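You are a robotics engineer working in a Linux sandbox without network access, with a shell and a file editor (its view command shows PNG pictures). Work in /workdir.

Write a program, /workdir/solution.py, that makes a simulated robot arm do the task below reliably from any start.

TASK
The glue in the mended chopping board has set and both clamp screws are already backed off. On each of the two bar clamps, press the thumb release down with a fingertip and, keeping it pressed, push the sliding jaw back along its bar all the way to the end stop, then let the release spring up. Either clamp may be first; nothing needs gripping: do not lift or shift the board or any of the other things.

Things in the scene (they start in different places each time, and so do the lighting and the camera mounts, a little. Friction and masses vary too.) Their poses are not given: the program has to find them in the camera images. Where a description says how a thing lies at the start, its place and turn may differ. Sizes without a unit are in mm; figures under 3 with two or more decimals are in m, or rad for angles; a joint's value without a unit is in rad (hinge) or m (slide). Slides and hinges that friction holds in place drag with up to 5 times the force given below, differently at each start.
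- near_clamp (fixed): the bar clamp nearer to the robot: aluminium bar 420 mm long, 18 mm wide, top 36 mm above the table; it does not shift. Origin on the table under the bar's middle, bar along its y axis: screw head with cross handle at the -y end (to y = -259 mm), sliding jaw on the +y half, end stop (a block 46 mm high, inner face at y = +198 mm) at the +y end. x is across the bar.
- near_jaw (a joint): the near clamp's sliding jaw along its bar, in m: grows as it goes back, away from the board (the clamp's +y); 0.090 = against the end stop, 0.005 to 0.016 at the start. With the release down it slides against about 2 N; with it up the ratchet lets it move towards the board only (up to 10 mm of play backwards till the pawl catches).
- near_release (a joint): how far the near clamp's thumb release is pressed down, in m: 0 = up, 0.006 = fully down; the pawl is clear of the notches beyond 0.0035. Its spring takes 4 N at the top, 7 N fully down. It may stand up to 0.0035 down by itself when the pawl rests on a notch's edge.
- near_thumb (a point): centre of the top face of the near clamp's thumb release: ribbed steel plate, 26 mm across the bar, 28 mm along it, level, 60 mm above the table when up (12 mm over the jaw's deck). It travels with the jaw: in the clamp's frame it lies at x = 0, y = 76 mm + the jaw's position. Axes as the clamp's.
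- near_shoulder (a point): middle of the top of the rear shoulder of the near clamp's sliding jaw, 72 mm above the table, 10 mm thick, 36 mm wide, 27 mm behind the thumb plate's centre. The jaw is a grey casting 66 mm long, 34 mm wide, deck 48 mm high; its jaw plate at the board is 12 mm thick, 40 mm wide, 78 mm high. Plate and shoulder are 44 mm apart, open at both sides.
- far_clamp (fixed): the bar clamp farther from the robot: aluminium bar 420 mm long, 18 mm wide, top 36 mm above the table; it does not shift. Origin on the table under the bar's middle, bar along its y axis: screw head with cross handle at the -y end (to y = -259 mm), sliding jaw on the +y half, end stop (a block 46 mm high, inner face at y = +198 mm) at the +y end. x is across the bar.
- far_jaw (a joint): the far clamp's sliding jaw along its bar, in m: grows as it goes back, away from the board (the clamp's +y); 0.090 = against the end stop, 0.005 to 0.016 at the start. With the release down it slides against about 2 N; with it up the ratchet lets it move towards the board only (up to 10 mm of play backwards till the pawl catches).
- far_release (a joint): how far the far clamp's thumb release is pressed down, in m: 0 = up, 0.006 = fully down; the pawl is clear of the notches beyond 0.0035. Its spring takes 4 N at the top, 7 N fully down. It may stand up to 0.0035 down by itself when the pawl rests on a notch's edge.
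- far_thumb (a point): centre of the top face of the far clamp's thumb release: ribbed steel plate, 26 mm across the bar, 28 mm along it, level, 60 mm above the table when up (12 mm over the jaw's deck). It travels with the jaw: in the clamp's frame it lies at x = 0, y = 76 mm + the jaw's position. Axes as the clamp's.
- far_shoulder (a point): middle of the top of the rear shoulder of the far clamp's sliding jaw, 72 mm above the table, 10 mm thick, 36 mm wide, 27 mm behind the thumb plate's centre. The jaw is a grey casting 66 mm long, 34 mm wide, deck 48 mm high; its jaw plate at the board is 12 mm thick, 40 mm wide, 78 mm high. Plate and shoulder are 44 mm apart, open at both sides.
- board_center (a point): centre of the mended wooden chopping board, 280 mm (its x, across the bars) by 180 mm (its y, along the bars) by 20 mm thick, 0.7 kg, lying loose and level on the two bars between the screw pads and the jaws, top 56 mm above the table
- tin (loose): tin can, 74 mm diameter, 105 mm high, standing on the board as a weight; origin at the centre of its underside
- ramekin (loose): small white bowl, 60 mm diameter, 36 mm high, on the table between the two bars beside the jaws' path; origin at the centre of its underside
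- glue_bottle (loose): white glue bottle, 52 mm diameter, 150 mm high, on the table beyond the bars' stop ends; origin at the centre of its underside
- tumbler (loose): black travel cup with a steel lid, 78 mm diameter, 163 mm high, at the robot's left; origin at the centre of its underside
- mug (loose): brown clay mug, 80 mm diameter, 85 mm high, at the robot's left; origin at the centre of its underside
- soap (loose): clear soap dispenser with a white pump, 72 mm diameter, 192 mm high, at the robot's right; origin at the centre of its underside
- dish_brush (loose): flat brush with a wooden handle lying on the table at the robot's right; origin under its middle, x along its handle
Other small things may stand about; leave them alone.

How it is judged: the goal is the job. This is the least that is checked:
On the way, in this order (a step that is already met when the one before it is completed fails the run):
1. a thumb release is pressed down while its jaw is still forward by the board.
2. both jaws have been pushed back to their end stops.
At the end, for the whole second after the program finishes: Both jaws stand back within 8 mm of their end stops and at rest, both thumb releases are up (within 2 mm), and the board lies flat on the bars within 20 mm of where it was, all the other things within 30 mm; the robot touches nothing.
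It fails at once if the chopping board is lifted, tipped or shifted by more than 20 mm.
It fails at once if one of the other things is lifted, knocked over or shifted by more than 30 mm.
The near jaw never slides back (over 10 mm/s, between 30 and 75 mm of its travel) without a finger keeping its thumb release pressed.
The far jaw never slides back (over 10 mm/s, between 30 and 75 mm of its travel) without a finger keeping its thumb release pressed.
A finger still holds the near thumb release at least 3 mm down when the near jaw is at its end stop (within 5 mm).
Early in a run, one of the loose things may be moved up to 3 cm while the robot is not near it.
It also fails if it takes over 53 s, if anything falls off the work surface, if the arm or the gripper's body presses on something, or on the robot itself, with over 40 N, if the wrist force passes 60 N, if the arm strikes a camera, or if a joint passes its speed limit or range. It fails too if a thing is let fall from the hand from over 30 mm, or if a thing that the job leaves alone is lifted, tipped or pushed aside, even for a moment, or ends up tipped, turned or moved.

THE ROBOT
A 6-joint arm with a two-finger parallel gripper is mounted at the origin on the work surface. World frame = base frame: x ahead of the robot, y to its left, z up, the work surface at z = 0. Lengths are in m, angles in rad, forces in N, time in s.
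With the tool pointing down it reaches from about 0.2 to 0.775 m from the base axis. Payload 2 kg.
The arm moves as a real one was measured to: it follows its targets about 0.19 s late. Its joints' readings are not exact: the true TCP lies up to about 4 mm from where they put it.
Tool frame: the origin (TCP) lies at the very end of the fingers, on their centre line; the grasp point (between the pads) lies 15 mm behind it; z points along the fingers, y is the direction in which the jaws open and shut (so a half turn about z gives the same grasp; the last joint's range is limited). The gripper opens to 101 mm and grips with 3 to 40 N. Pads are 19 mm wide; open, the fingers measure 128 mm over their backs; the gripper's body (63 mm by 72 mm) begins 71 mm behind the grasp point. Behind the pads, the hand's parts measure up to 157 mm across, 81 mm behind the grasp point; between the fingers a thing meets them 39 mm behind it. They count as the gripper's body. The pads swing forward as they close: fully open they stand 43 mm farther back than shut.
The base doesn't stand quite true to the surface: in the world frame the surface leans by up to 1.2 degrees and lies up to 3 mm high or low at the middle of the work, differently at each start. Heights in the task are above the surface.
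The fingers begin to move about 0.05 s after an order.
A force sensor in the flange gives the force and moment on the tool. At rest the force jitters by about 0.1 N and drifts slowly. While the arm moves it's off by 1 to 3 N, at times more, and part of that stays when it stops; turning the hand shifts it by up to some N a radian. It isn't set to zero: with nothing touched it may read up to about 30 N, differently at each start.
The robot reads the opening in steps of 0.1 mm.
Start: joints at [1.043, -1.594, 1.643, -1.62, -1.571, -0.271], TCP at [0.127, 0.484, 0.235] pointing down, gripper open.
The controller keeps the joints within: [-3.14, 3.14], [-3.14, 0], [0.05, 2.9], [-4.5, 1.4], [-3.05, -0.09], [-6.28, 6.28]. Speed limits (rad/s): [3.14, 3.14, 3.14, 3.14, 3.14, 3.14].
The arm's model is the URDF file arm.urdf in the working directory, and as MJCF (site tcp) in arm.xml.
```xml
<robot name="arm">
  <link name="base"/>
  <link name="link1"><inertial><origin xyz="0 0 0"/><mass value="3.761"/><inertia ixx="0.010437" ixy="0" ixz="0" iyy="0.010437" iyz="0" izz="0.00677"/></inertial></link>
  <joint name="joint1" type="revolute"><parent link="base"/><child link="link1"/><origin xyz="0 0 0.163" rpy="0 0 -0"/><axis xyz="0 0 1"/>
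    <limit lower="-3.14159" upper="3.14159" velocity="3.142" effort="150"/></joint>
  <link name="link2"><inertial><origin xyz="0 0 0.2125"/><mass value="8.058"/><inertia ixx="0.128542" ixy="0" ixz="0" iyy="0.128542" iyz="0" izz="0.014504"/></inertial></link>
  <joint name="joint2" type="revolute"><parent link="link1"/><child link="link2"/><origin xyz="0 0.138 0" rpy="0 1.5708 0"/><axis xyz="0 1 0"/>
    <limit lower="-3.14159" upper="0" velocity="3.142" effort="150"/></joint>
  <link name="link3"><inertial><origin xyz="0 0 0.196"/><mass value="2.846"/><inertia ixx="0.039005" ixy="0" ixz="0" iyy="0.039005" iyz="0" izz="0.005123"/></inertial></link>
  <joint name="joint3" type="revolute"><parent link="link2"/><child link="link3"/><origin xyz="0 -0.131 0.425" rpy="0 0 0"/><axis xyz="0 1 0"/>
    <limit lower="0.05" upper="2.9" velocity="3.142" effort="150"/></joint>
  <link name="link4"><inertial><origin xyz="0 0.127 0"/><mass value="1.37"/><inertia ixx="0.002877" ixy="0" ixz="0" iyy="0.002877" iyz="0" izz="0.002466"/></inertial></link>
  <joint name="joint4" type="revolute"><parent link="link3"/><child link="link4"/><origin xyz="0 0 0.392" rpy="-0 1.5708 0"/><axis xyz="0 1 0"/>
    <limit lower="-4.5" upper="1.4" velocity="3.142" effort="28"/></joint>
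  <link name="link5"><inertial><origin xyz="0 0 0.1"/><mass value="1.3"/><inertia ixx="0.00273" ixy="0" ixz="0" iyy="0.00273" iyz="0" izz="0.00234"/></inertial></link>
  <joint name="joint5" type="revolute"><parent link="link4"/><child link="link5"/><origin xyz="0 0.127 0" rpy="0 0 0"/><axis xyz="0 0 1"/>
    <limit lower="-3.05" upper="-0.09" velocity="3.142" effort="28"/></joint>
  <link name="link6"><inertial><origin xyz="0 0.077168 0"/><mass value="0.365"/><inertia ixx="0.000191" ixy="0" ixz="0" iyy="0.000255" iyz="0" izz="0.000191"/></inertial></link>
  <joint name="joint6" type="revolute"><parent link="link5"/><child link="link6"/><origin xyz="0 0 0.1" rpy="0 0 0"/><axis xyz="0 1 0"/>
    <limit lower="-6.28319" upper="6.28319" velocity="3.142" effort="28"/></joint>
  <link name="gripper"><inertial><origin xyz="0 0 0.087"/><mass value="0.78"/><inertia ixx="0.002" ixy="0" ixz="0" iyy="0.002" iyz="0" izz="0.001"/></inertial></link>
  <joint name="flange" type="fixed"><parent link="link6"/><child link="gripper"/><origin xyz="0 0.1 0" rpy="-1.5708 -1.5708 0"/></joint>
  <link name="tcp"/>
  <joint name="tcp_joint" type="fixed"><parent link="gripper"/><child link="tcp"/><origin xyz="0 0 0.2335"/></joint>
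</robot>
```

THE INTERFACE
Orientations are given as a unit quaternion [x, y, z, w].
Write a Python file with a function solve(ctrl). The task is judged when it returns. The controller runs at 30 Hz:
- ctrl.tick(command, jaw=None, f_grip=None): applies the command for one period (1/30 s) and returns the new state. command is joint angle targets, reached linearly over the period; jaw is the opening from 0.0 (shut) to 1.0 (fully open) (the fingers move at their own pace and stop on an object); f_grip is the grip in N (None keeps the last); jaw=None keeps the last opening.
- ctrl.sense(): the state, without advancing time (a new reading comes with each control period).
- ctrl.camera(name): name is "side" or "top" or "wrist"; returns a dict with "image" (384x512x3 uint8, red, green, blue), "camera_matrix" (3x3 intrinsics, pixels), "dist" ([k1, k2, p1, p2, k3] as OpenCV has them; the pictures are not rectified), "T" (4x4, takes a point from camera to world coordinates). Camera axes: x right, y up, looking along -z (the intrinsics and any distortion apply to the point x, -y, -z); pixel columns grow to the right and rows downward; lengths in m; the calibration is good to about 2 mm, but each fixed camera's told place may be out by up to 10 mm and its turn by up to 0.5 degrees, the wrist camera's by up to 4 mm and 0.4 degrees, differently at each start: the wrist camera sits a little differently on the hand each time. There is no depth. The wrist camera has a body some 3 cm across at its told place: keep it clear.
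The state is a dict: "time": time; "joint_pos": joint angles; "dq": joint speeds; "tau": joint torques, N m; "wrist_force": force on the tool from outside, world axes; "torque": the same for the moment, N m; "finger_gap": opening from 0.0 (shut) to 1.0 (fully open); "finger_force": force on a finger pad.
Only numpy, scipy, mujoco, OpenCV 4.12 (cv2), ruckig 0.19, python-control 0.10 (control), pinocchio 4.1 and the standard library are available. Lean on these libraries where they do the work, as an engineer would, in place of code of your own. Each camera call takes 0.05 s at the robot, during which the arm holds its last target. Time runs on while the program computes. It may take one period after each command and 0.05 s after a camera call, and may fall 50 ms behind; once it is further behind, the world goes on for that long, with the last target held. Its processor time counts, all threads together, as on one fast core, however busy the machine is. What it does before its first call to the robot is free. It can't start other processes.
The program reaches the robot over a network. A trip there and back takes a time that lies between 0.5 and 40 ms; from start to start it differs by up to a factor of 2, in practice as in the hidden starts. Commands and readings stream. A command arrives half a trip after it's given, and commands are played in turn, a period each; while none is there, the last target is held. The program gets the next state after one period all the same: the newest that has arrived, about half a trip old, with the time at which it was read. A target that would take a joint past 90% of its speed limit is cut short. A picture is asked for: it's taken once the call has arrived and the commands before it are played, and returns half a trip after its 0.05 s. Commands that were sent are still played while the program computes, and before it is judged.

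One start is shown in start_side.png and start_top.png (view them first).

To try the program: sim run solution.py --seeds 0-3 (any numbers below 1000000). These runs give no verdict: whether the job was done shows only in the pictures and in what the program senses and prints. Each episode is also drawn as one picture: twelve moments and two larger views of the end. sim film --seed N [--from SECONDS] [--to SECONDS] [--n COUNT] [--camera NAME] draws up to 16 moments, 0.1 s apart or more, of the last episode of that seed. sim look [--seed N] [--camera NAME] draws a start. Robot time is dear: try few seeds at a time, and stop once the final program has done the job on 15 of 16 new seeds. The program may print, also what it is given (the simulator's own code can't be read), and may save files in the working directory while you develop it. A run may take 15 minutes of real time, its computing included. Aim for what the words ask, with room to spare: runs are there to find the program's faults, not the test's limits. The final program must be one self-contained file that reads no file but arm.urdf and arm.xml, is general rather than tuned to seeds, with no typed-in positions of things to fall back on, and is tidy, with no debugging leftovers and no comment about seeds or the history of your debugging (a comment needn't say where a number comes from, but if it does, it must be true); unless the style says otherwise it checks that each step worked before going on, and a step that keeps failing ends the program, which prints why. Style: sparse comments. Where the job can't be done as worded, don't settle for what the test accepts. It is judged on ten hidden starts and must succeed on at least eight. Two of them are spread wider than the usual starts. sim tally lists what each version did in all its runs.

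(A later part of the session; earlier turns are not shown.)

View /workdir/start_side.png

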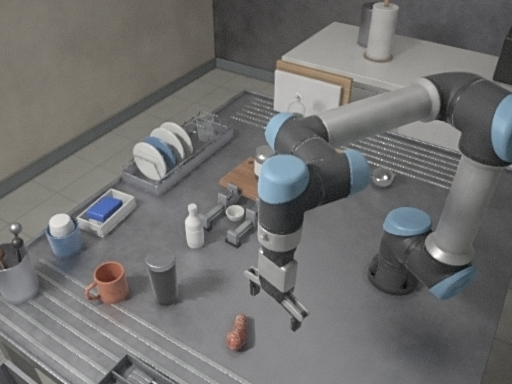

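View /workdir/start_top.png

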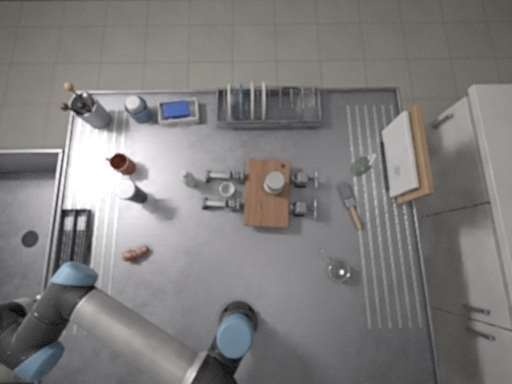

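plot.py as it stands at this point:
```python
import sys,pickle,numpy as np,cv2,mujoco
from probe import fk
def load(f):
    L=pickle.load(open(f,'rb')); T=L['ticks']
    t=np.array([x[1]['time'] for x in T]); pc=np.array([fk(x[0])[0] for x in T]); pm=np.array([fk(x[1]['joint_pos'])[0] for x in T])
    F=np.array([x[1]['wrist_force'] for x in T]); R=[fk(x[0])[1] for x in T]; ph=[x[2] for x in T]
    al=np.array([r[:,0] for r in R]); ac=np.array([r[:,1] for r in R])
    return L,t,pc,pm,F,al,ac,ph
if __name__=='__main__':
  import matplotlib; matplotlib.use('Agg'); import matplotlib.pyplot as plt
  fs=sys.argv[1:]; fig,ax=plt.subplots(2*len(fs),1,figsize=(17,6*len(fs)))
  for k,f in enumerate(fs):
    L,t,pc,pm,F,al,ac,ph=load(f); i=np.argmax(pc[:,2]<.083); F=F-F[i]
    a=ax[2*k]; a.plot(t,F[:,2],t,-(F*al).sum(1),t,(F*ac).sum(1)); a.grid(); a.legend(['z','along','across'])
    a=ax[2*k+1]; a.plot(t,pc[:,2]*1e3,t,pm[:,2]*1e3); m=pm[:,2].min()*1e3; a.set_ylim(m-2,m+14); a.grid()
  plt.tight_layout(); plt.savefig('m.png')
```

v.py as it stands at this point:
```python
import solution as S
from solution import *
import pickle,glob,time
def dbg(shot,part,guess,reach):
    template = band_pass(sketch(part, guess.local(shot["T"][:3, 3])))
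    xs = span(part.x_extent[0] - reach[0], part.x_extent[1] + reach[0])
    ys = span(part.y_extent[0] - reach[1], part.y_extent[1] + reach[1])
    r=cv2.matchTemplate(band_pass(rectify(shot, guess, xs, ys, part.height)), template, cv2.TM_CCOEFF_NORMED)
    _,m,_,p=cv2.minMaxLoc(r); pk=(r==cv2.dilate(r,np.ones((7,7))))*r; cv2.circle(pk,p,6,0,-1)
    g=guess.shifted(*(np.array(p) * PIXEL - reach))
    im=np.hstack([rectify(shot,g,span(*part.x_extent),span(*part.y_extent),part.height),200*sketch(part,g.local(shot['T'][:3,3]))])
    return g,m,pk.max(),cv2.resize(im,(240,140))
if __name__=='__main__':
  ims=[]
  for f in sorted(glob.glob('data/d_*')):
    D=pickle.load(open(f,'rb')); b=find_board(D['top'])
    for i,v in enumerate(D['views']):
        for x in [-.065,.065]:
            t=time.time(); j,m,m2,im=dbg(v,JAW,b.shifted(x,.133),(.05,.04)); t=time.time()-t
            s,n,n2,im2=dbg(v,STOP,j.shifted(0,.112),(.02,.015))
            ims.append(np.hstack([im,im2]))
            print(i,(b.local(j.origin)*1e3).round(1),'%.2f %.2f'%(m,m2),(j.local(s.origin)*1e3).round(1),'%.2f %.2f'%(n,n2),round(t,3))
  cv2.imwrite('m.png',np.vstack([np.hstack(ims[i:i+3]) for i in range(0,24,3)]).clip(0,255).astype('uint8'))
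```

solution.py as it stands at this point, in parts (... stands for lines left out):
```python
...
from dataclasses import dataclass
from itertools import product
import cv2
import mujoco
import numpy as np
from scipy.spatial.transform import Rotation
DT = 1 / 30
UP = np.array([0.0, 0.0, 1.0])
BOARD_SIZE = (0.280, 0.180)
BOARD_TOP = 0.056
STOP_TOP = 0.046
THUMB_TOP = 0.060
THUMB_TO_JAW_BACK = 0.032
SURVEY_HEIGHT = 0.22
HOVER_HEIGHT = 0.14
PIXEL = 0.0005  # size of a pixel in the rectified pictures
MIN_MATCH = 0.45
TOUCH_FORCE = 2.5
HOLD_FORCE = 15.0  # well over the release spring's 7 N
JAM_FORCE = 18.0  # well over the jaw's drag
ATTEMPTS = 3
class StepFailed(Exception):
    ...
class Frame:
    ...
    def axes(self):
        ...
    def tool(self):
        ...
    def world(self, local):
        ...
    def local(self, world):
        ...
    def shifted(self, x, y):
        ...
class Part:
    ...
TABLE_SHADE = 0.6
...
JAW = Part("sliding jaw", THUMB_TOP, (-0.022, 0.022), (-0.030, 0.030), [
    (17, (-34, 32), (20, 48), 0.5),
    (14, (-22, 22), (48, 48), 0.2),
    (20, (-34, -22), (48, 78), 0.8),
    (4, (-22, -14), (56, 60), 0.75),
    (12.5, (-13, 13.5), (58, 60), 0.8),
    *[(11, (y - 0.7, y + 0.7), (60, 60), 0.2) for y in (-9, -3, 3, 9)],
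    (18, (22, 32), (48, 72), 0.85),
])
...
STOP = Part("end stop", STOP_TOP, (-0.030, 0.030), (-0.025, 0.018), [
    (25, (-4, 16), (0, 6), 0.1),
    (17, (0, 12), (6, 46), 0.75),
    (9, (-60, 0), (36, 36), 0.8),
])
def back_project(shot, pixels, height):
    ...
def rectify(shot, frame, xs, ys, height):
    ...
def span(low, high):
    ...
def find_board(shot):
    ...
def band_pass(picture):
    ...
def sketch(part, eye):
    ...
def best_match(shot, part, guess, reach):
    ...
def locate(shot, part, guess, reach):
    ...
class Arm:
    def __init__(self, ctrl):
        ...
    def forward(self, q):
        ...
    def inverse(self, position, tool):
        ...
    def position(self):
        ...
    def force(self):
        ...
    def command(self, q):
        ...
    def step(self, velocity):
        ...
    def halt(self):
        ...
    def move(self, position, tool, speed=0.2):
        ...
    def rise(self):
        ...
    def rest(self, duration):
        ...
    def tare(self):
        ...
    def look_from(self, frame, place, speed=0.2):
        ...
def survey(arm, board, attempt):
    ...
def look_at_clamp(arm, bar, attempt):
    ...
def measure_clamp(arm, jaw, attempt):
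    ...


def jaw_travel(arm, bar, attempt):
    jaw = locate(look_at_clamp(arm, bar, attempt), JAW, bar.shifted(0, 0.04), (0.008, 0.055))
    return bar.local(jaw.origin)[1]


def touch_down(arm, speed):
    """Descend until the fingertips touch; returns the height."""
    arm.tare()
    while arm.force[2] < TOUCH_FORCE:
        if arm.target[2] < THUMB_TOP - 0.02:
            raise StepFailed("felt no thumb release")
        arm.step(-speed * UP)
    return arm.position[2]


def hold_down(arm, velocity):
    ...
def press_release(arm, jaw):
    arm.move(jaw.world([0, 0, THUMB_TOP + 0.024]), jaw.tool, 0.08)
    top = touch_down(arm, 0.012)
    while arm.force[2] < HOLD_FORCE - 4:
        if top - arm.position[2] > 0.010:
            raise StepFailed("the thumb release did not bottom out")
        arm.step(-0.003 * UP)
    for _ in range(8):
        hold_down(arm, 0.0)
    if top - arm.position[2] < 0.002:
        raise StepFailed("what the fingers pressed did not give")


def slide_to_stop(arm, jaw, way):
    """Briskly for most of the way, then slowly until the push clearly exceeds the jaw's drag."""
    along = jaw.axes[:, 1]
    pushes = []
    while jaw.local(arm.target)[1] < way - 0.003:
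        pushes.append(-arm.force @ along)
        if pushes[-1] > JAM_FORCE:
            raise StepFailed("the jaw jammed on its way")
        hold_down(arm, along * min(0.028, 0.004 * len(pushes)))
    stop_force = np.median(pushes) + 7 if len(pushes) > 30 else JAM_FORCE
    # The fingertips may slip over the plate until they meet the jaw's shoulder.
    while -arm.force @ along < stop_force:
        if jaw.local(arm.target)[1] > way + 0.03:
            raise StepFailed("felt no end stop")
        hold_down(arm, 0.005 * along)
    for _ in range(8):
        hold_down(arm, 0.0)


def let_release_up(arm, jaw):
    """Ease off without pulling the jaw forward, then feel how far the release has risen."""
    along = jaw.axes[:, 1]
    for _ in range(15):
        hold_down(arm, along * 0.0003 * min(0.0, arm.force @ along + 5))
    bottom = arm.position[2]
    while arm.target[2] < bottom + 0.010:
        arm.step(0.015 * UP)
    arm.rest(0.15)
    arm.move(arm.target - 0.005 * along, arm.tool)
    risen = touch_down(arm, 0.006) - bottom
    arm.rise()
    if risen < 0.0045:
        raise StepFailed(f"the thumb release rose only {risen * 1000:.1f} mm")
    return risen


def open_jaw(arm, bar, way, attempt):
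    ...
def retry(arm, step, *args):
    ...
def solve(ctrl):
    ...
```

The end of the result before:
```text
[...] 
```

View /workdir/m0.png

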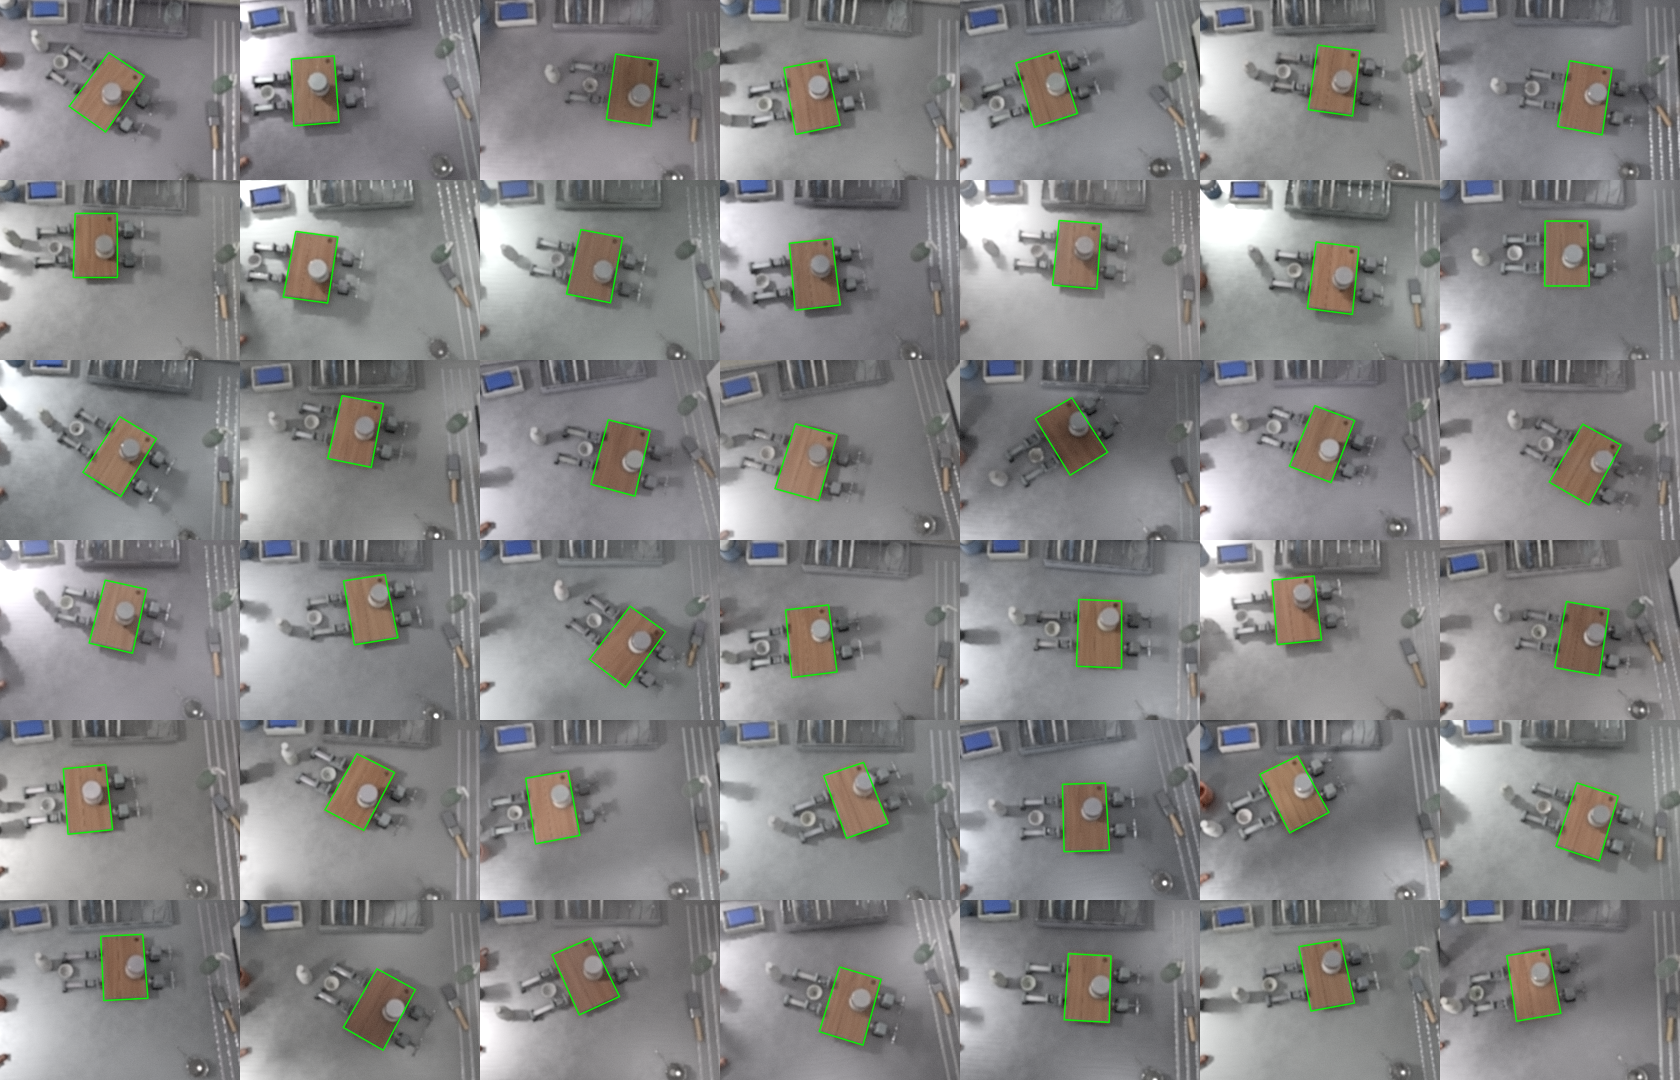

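```bash
cd /workdir; python plot.py data/r_2578482.pkl data/r_2542421.pkl data/r_2963334.pkl; cat > an.py <<'E'
import sys
from v import *
from plot import load
ims=[]
for f in sys.argv[1:]:
    L,t,pc,pm,F,al,ac,ph=load(f); out=[]
    for i,n,o,yaw,reach in L['loc']:
        g,m,m2,im=dbg(L['shots'][i],JAW if 'jaw' in n else STOP,Frame(o,yaw),reach)
        out.append('%.2f/%.2f(%d,%d)'%(m,m2,*(Frame(o,yaw).local(g.origin)[:2]*1e3)))
    print(f,' '.join(out))
    sl=np.array(['slide_to_stop' in p for p in ph]); e=np.flatnonzero(np.diff(sl.astype(int))).reshape(-1,2)
    for a,b in e:
        k=max(i for i in range(a) if 'tare' in ph[i]); G=F[a:b]-F[k-3:k+1].mean(0); A=-(G*al[a:b]).sum(1)
        print('   z0 %.1f dz %.1f Fz %.1f..%.1f drag %.1f max(first 75 ticks) %.1f end %.1f across %.1f gone %.1f gaps %.2f'%(pm[a,2]*1e3,(pm[b,2]-pm[a,2])*1e3,G[:,2].min(),G[:,2].max(),np.median(A[:75]),A[:75].max(),A[-1],np.abs((G*ac[a:b]).sum(1)).max(),np.linalg.norm(pm[b]-pm[a])*1e3,np.diff(t[a:b]).max()))
    S=L['shots']; ims.append(np.hstack([S[i]['image'][:290,130:430] for i in (1,2,3,-2,-1)]))
cv2.imwrite('m0.png',np.vstack(ims)[...,::-1])
E
python an.py data/r_2578482.pkl data/r_2542421.pkl data/r_2963334.pkl
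```

View /workdir/m.png

View /workdir/m0.png

View /workdir/pics/film_7_6.png

```text
data/r_2578482.pkl 0.68/0.30(0,8) 0.67/0.38(-4,10) 0.67/0.06(0,0) 0.76/0.07(-3,-4) 0.67/0.45(0,35) 0.71/0.11(0,0) 0.75/0.09(-1,-3) 0.63/0.44(0,35)
   z0 53.4 dz -0.9 Fz 12.4..17.6 drag 3.0 max(first 75 ticks) 3.7 end 14.3 across 5.5 gone 77.0 gaps 0.03
   z0 52.4 dz -0.9 Fz 12.2..16.6 drag 3.1 max(first 75 ticks) 4.0 end 14.0 across 6.0 gone 77.9 gaps 0.03
data/r_2542421.pkl 0.61/0.27(11,8) 0.77/0.41(0,6) 0.71/0.19(0,0) 0.77/0.14(0,-2) 0.62/0.44(0,36) 0.74/0.13(0,0) 0.76/0.18(0,1) 0.70/0.43(0,40)
   z0 55.4 dz 1.1 Fz 15.3..17.7 drag 3.5 max(first 75 ticks) 4.2 end 14.9 across 6.8 gone 76.8 gaps 0.03
   z0 55.3 dz 1.2 Fz 14.4..17.7 drag 7.9 max(first 75 ticks) 8.7 end 13.9 across 8.0 gone 83.0 gaps 0.03
data/r_2963334.pkl 0.70/0.43(2,12) 0.71/0.38(5,13) 0.71/0.26(0,0) 0.75/0.08(0,-1) 0.70/0.48(0,36) 0.67/0.18(0,0) 0.80/0.08(0,-2) 0.69/0.46(0,36)
   z0 54.1 dz -0.2 Fz 8.2..17.1 drag 9.8 max(first 75 ticks) 10.6 end 22.1 across 5.7 gone 89.0 gaps 0.03
   z0 52.2 dz -0.4 Fz 12.0..15.9 drag 9.1 max(first 75 ticks) 10.0 end 20.7 across 5.6 gone 88.7 gaps 0.03
```

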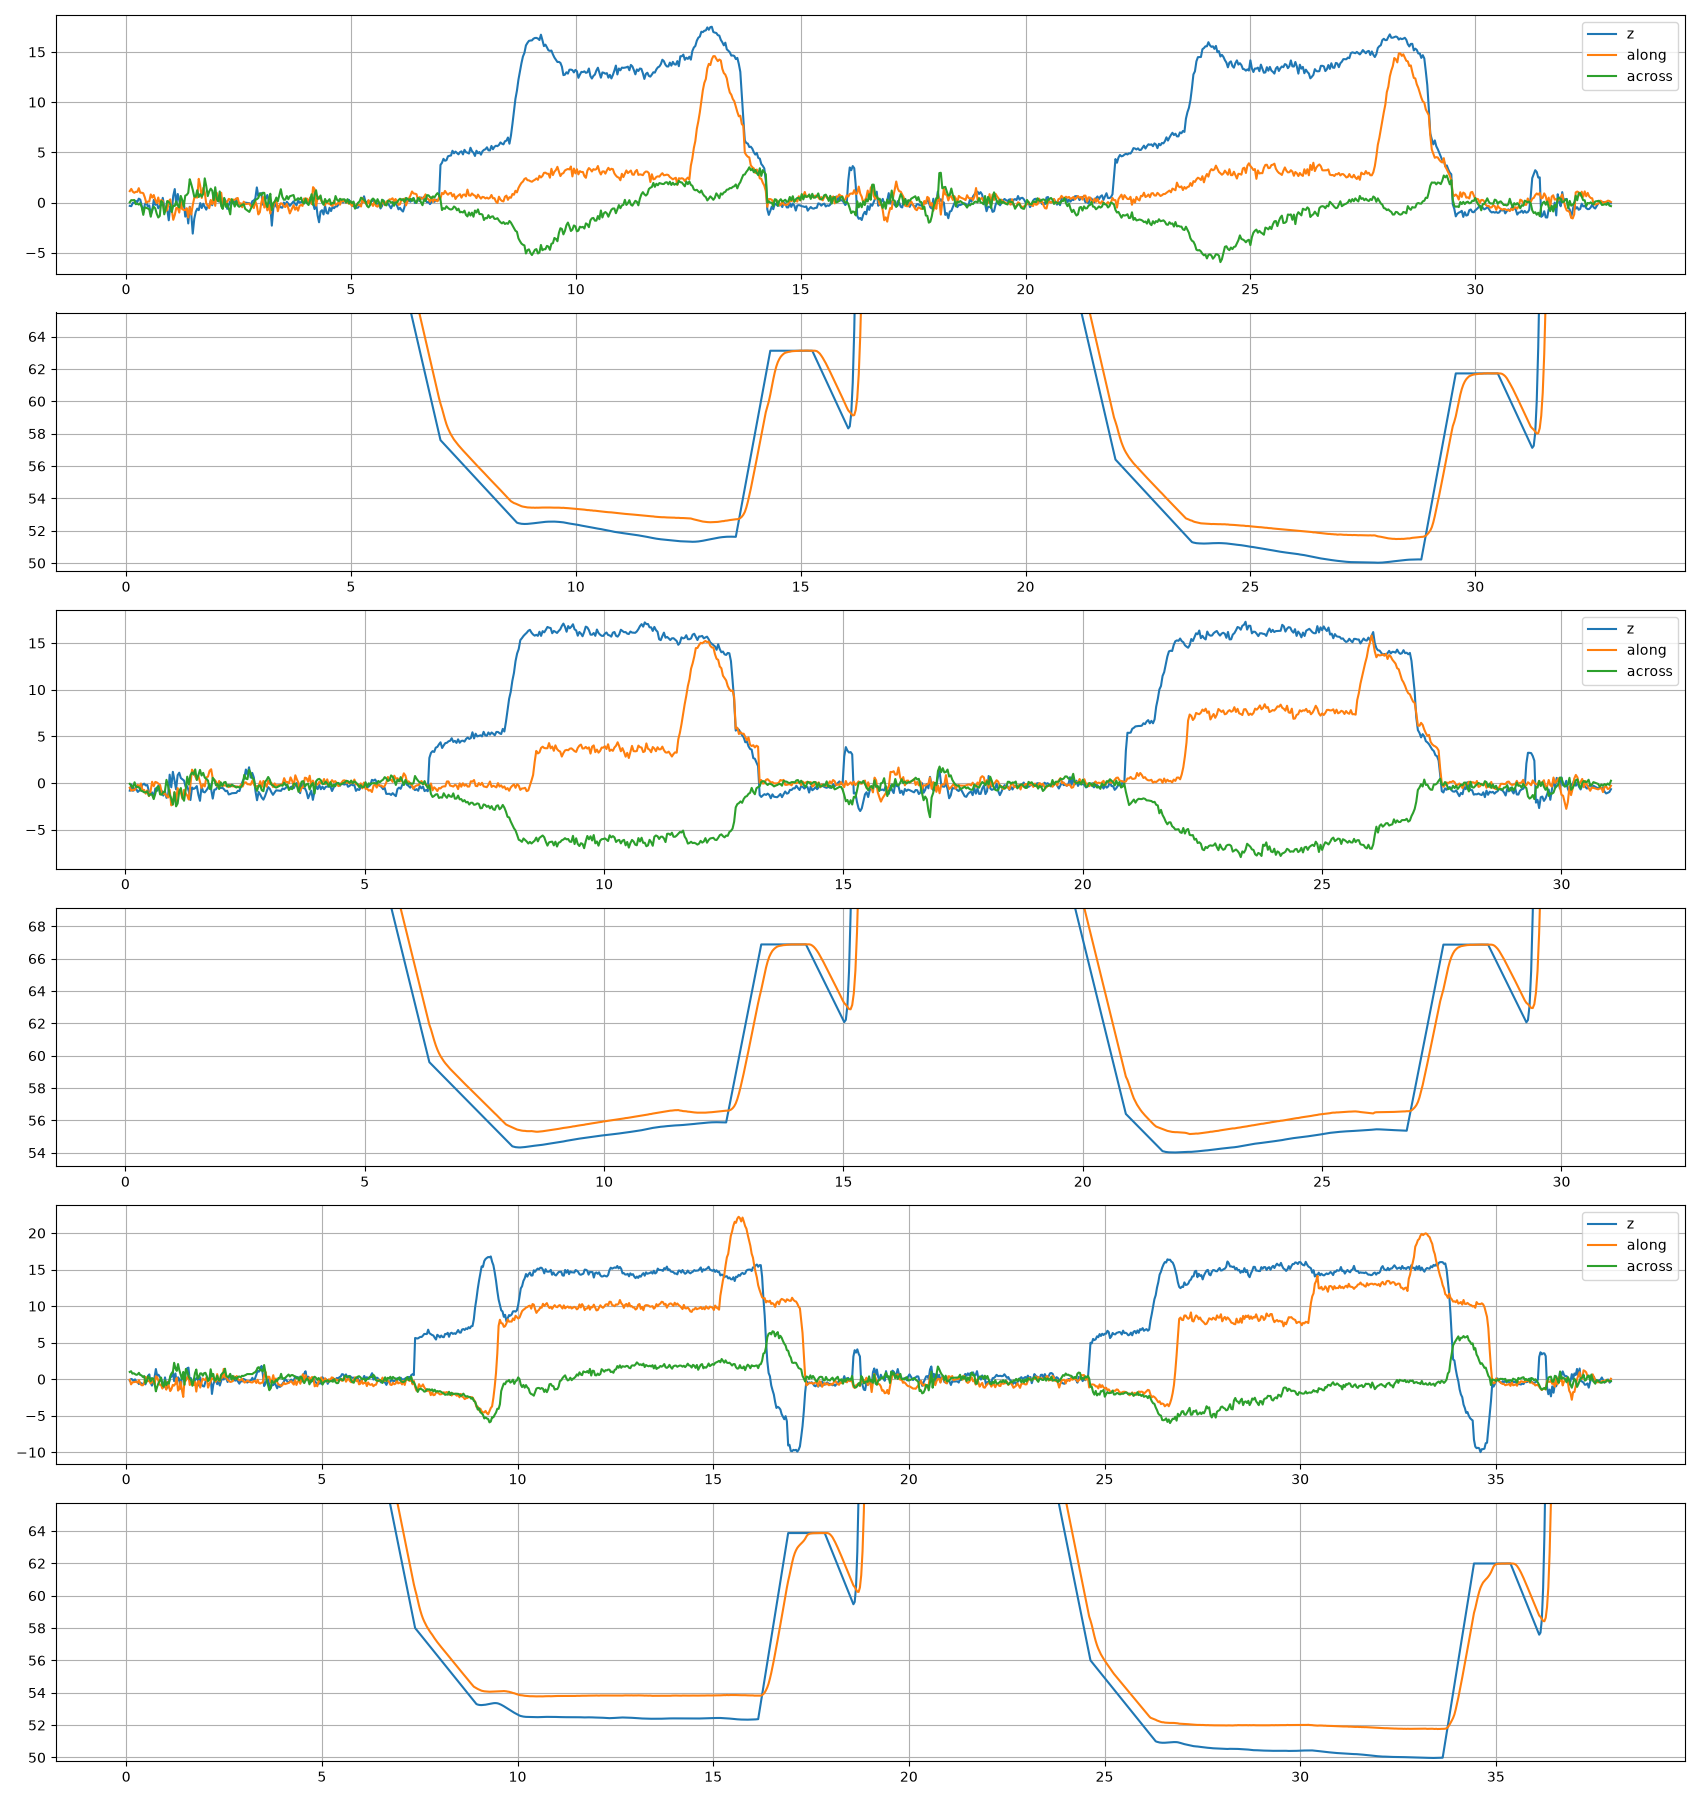

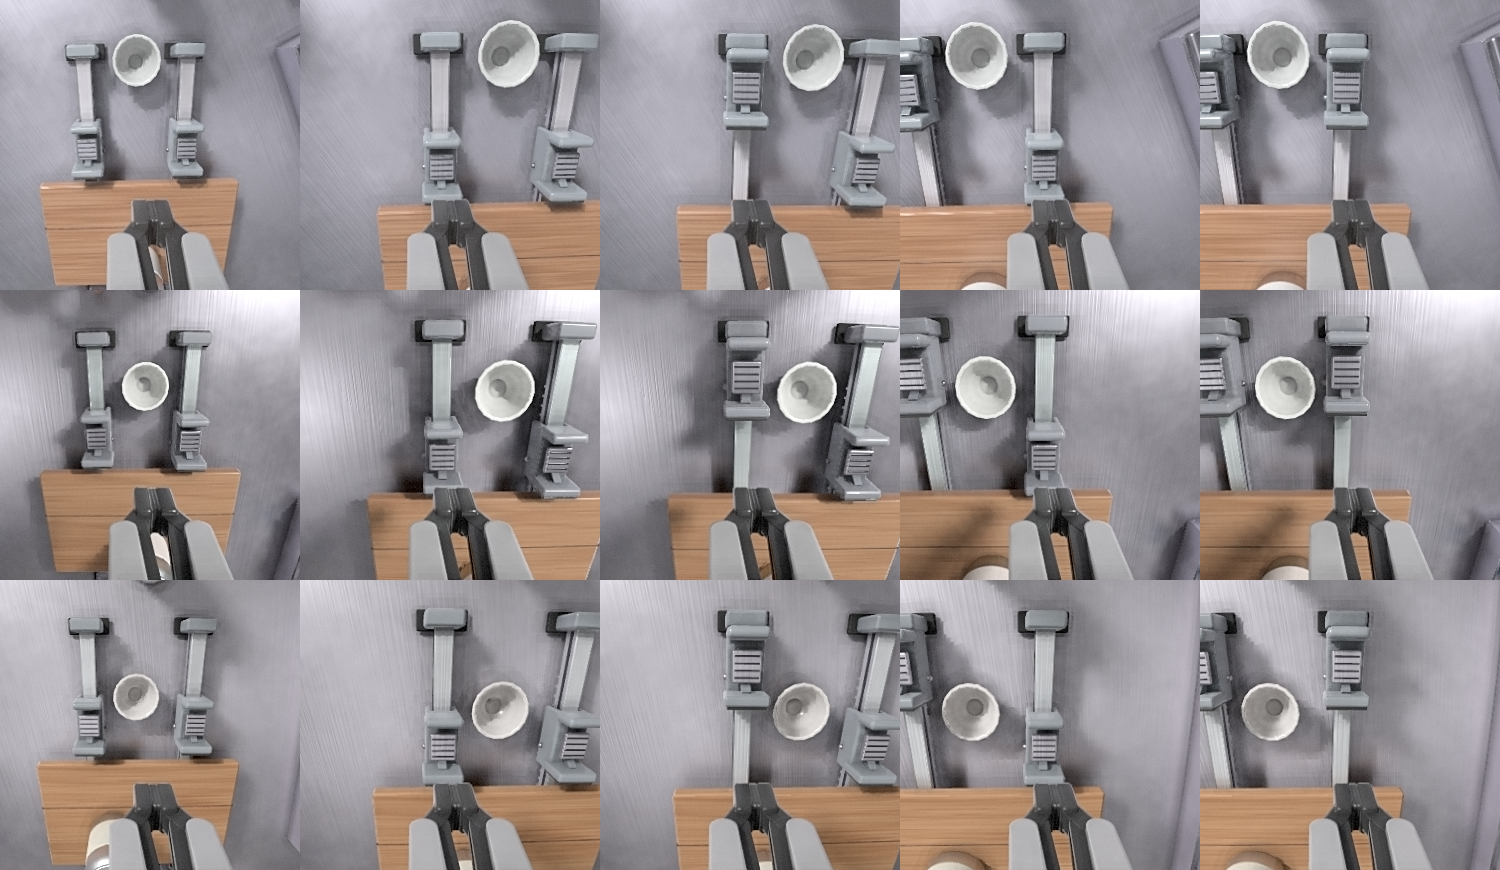

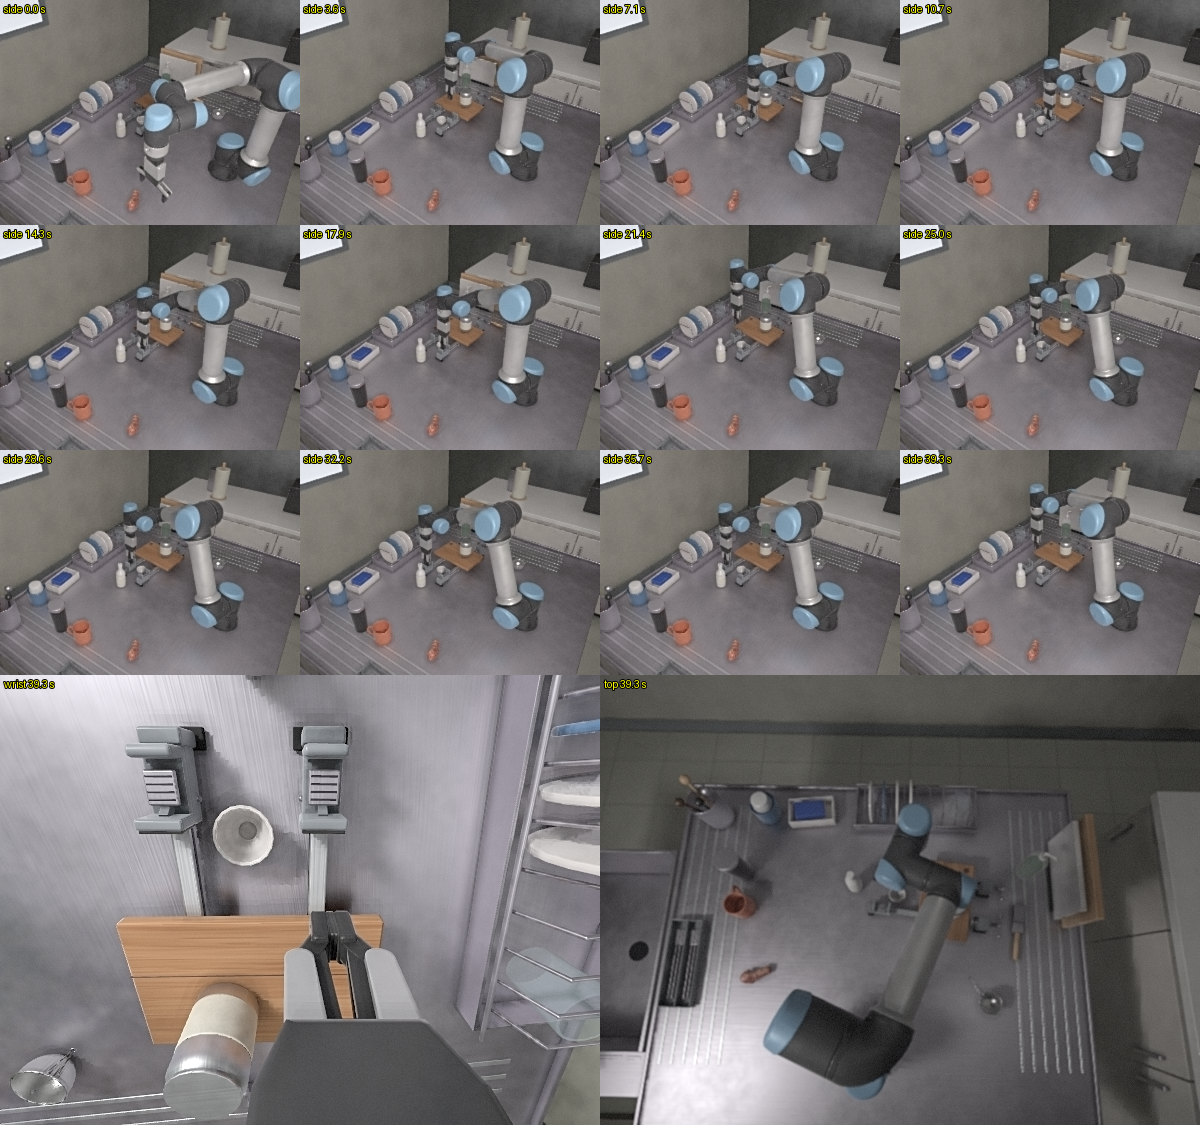

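```bash
cd /workdir; python - <<'E'
s=open('solution.py').read()
s=s.replace("min(0.028, 0.004 * len(pushes))","min(0.028, 0.0012 * len(pushes))")
s=s.replace('''    for _ in range(15):
        hold_down(arm, along * 0.0003 * min(0.0, arm.force @ along + 5))
''','''
    def ease():
        return along * 0.0004 * min(0.0, arm.force @ along + 3)

    for _ in range(18):
        hold_down(arm, ease())
''').replace("arm.step(0.015 * UP)","arm.step(0.015 * UP + ease())")
open('solution.py','w').write(s)
E
cat solution.py wrap.py > dev.py
cat > f1.txt <<'E'

_sl=slide_to_stop; _n=[0]
def slide_to_stop(arm,jaw,way):
    _n[0]+=1
    if _n[0]==1:
        for _ in range(45): hold_down(arm,jaw.axes[:,1]*.025)
        raise StepFailed('INJECTED mid-way')
    _sl(arm,jaw,way)
E
cat > f2.txt <<'E'

_pr=press_release; _n=[0]
def press_release(arm,jaw):
    _n[0]+=1
    _pr(arm,jaw.shifted(0,.02) if _n[0]==1 else jaw)
E
cat solution.py wrap.py f1.txt > dev1.py; cat solution.py wrap.py f2.txt > dev2.py
sim run dev.py --seeds 6; sim run dev1.py --seeds 22; sim run dev2.py --seeds 37
```

```text
seed 6: ran (40.08 s)
  peaks (forces smoothed over 0.04 s; joint_speed as a share of its limit): {'wrist_N': 26.53, 'joint_speed': 0.36}
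  printed:
    near clamp open: jaw 1.5 mm from its stop, release rose 6.9 mm
    far clamp open: jaw 1.5 mm from its stop, release rose 6.8 mm
    data/r_2963334.pkl
seed 6 drawn, picture: /workdir/pics/film_8_6.png
1 run
seed 22: ran (45.63 s)
  peaks (forces smoothed over 0.04 s; joint_speed as a share of its limit): {'wrist_N': 24.32, 'joint_speed': 0.47}
  printed:
    open_jaw: INJECTED mid-way
    near clamp open: jaw 0.5 mm from its stop, release rose 7.0 mm
    far clamp open: jaw 1.0 mm from its stop, release rose 6.7 mm
    data/r_2552674.pkl
seed 22 drawn, picture: /workdir/pics/film_9_22.png
1 run
seed 37: ran (41.88 s)
  peaks (forces smoothed over 0.04 s; joint_speed as a share of its limit): {'wrist_N': 36.56, 'joint_speed': 0.47}
  printed:
    open_jaw: what the fingers pressed did not give
    near clamp open: jaw -0.5 mm from its stop, release rose 6.8 mm
    far clamp open: jaw -0.4 mm from its stop, release rose 6.8 mm
    data/r_2590094.pkl
seed 37 drawn, picture: /workdir/pics/film_10_37.png
1 run
```

```bash
cd /workdir; F="data/r_2963334.pkl data/r_2552674.pkl data/r_2590094.pkl"; python plot.py $F; python an.py $F
```

View /workdir/m.png

View /workdir/m0.png

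```text
data/r_2963334.pkl 0.70/0.43(2,12) 0.71/0.38(5,13) 0.71/0.26(0,0) 0.75/0.08(0,-1) 0.69/0.46(0,36) 0.67/0.18(0,0) 0.80/0.08(0,-2) 0.70/0.46(0,36)
   z0 54.1 dz -0.3 Fz 9.0..17.2 drag 9.8 max(first 75 ticks) 10.6 end 21.8 across 5.7 gone 89.0 gaps 0.03
   z0 52.2 dz -0.3 Fz 11.7..16.3 drag 8.6 max(first 75 ticks) 9.4 end 20.1 across 5.2 gone 88.7 gaps 0.03
data/r_2552674.pkl 0.77/0.36(14,3) 0.73/0.37(7,14) 0.80/0.35(-2,0) 0.76/0.17(-1,1) 0.83/0.33(0,-17) 0.72/0.47(0,41) 0.76/0.02(0,0) 0.78/0.14(-2,-4) 0.72/0.47(0,34)
   z0 49.8 dz -0.4 Fz 6.1..19.1 drag 7.8 max(first 75 ticks) 8.9 end 7.9 across 5.5 gone 30.7 gaps 0.03
   z0 49.8 dz -0.5 Fz 6.3..19.4 drag 8.2 max(first 75 ticks) 9.8 end 21.2 across 4.7 gone 72.8 gaps 0.03
   z0 48.7 dz -0.3 Fz 9.7..16.8 drag 5.2 max(first 75 ticks) 5.8 end 12.6 across 4.6 gone 78.6 gaps 0.03
data/r_2590094.pkl 0.69/0.32(8,14) 0.66/0.40(0,6) 0.70/0.02(-1,1) 0.72/0.12(2,-5) 0.76/0.35(0,-40) 0.67/0.45(1,34) 0.68/0.34(0,0) 0.72/0.10(3,-2) 0.67/0.44(0,38)
   z0 46.7 dz -1.4 Fz 11.1..17.3 drag 2.8 max(first 75 ticks) 3.7 end 12.4 across 6.1 gone 78.5 gaps 0.03
   z0 45.6 dz -1.6 Fz 11.0..16.2 drag 7.5 max(first 75 ticks) 8.3 end 14.2 across 5.7 gone 83.9 gaps 0.03
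```

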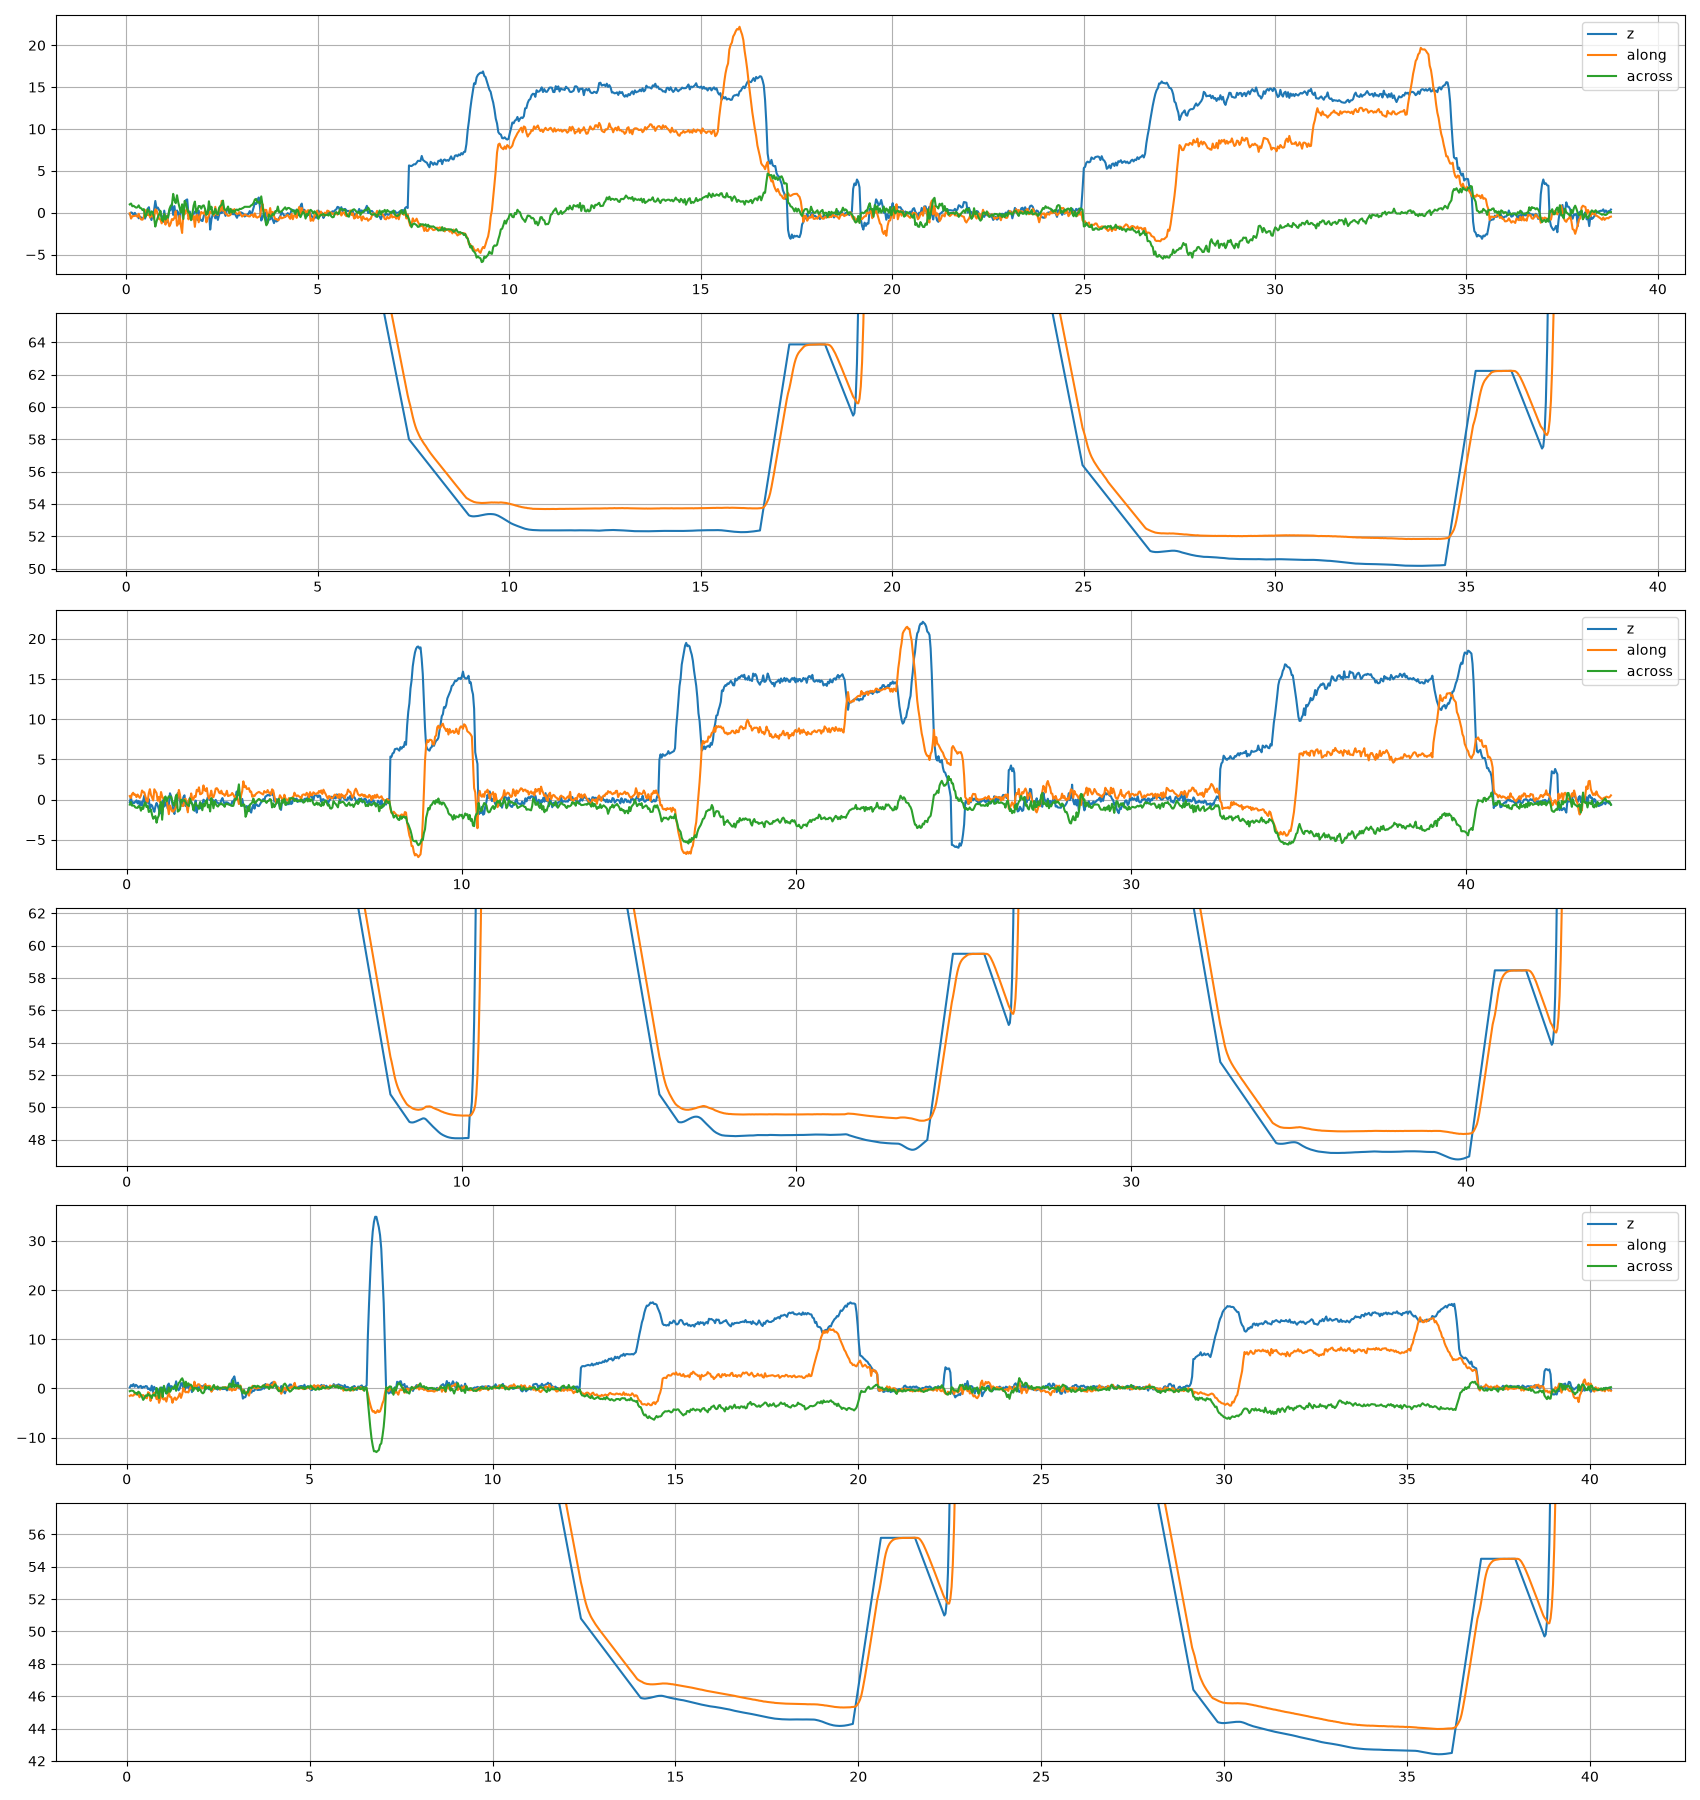

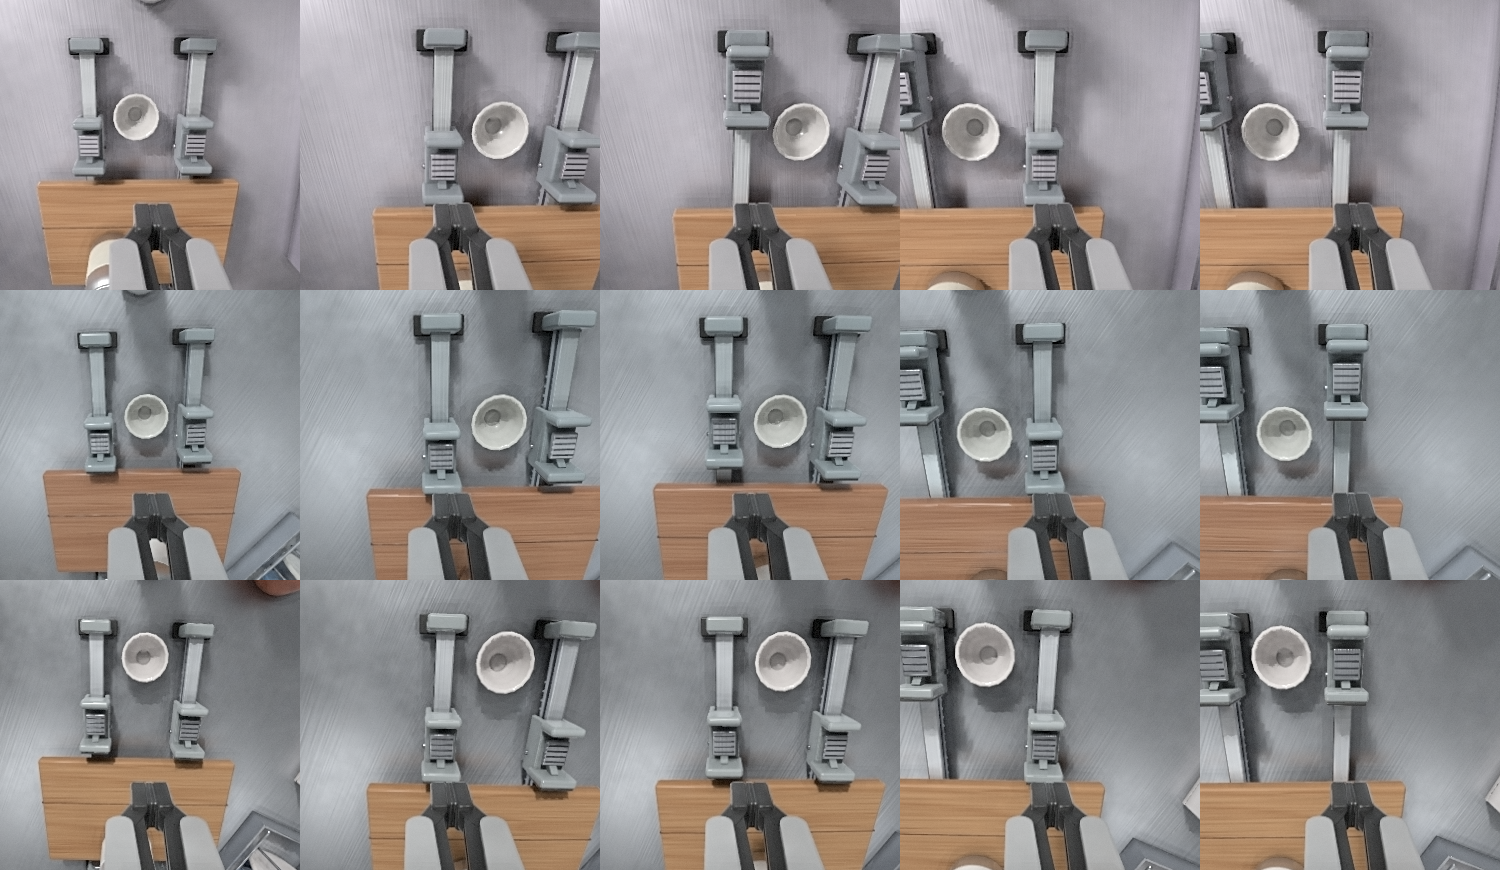

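```bash
cd /workdir; cat > st.py <<'E'
import sys
from plot import *
for f in sys.argv[1:]:
    L,t,pc,pm,F,al,ac,ph=load(f)
    sl=np.array(['press_release' in p for p in ph]); 
    print(f,[ (round(pm[max(i for i in range(b) if 'touch_down' in ph[i]),2]*1e3,1), round((pm[max(i for i in range(b) if 'touch_down' in ph[i]),2]-pm[b,2])*1e3,2)) for a,b in np.flatnonzero(np.diff(sl.astype(int))).reshape(-1,2)])
E
python st.py data/r_2963334.pkl data/r_2552674.pkl data/r_2590094.pkl data/r_2578482.pkl data/r_2542421.pkl | sed 's/np.float64//g'
```

```text
data/r_2963334.pkl [((60.4), (6.3)), ((58.7), (6.52))]
data/r_2552674.pkl [((53.1), (3.28)), ((53.1), (3.27)), ((55.1), (6.39))]
data/r_2590094.pkl [((64.7), (0.29)), ((53.0), (6.3)), ((48.7), (3.18))]
data/r_2578482.pkl [((59.9), (6.42)), ((58.7), (6.29))]
data/r_2542421.pkl [((61.9), (6.56)), ((58.7), (3.43))]
```

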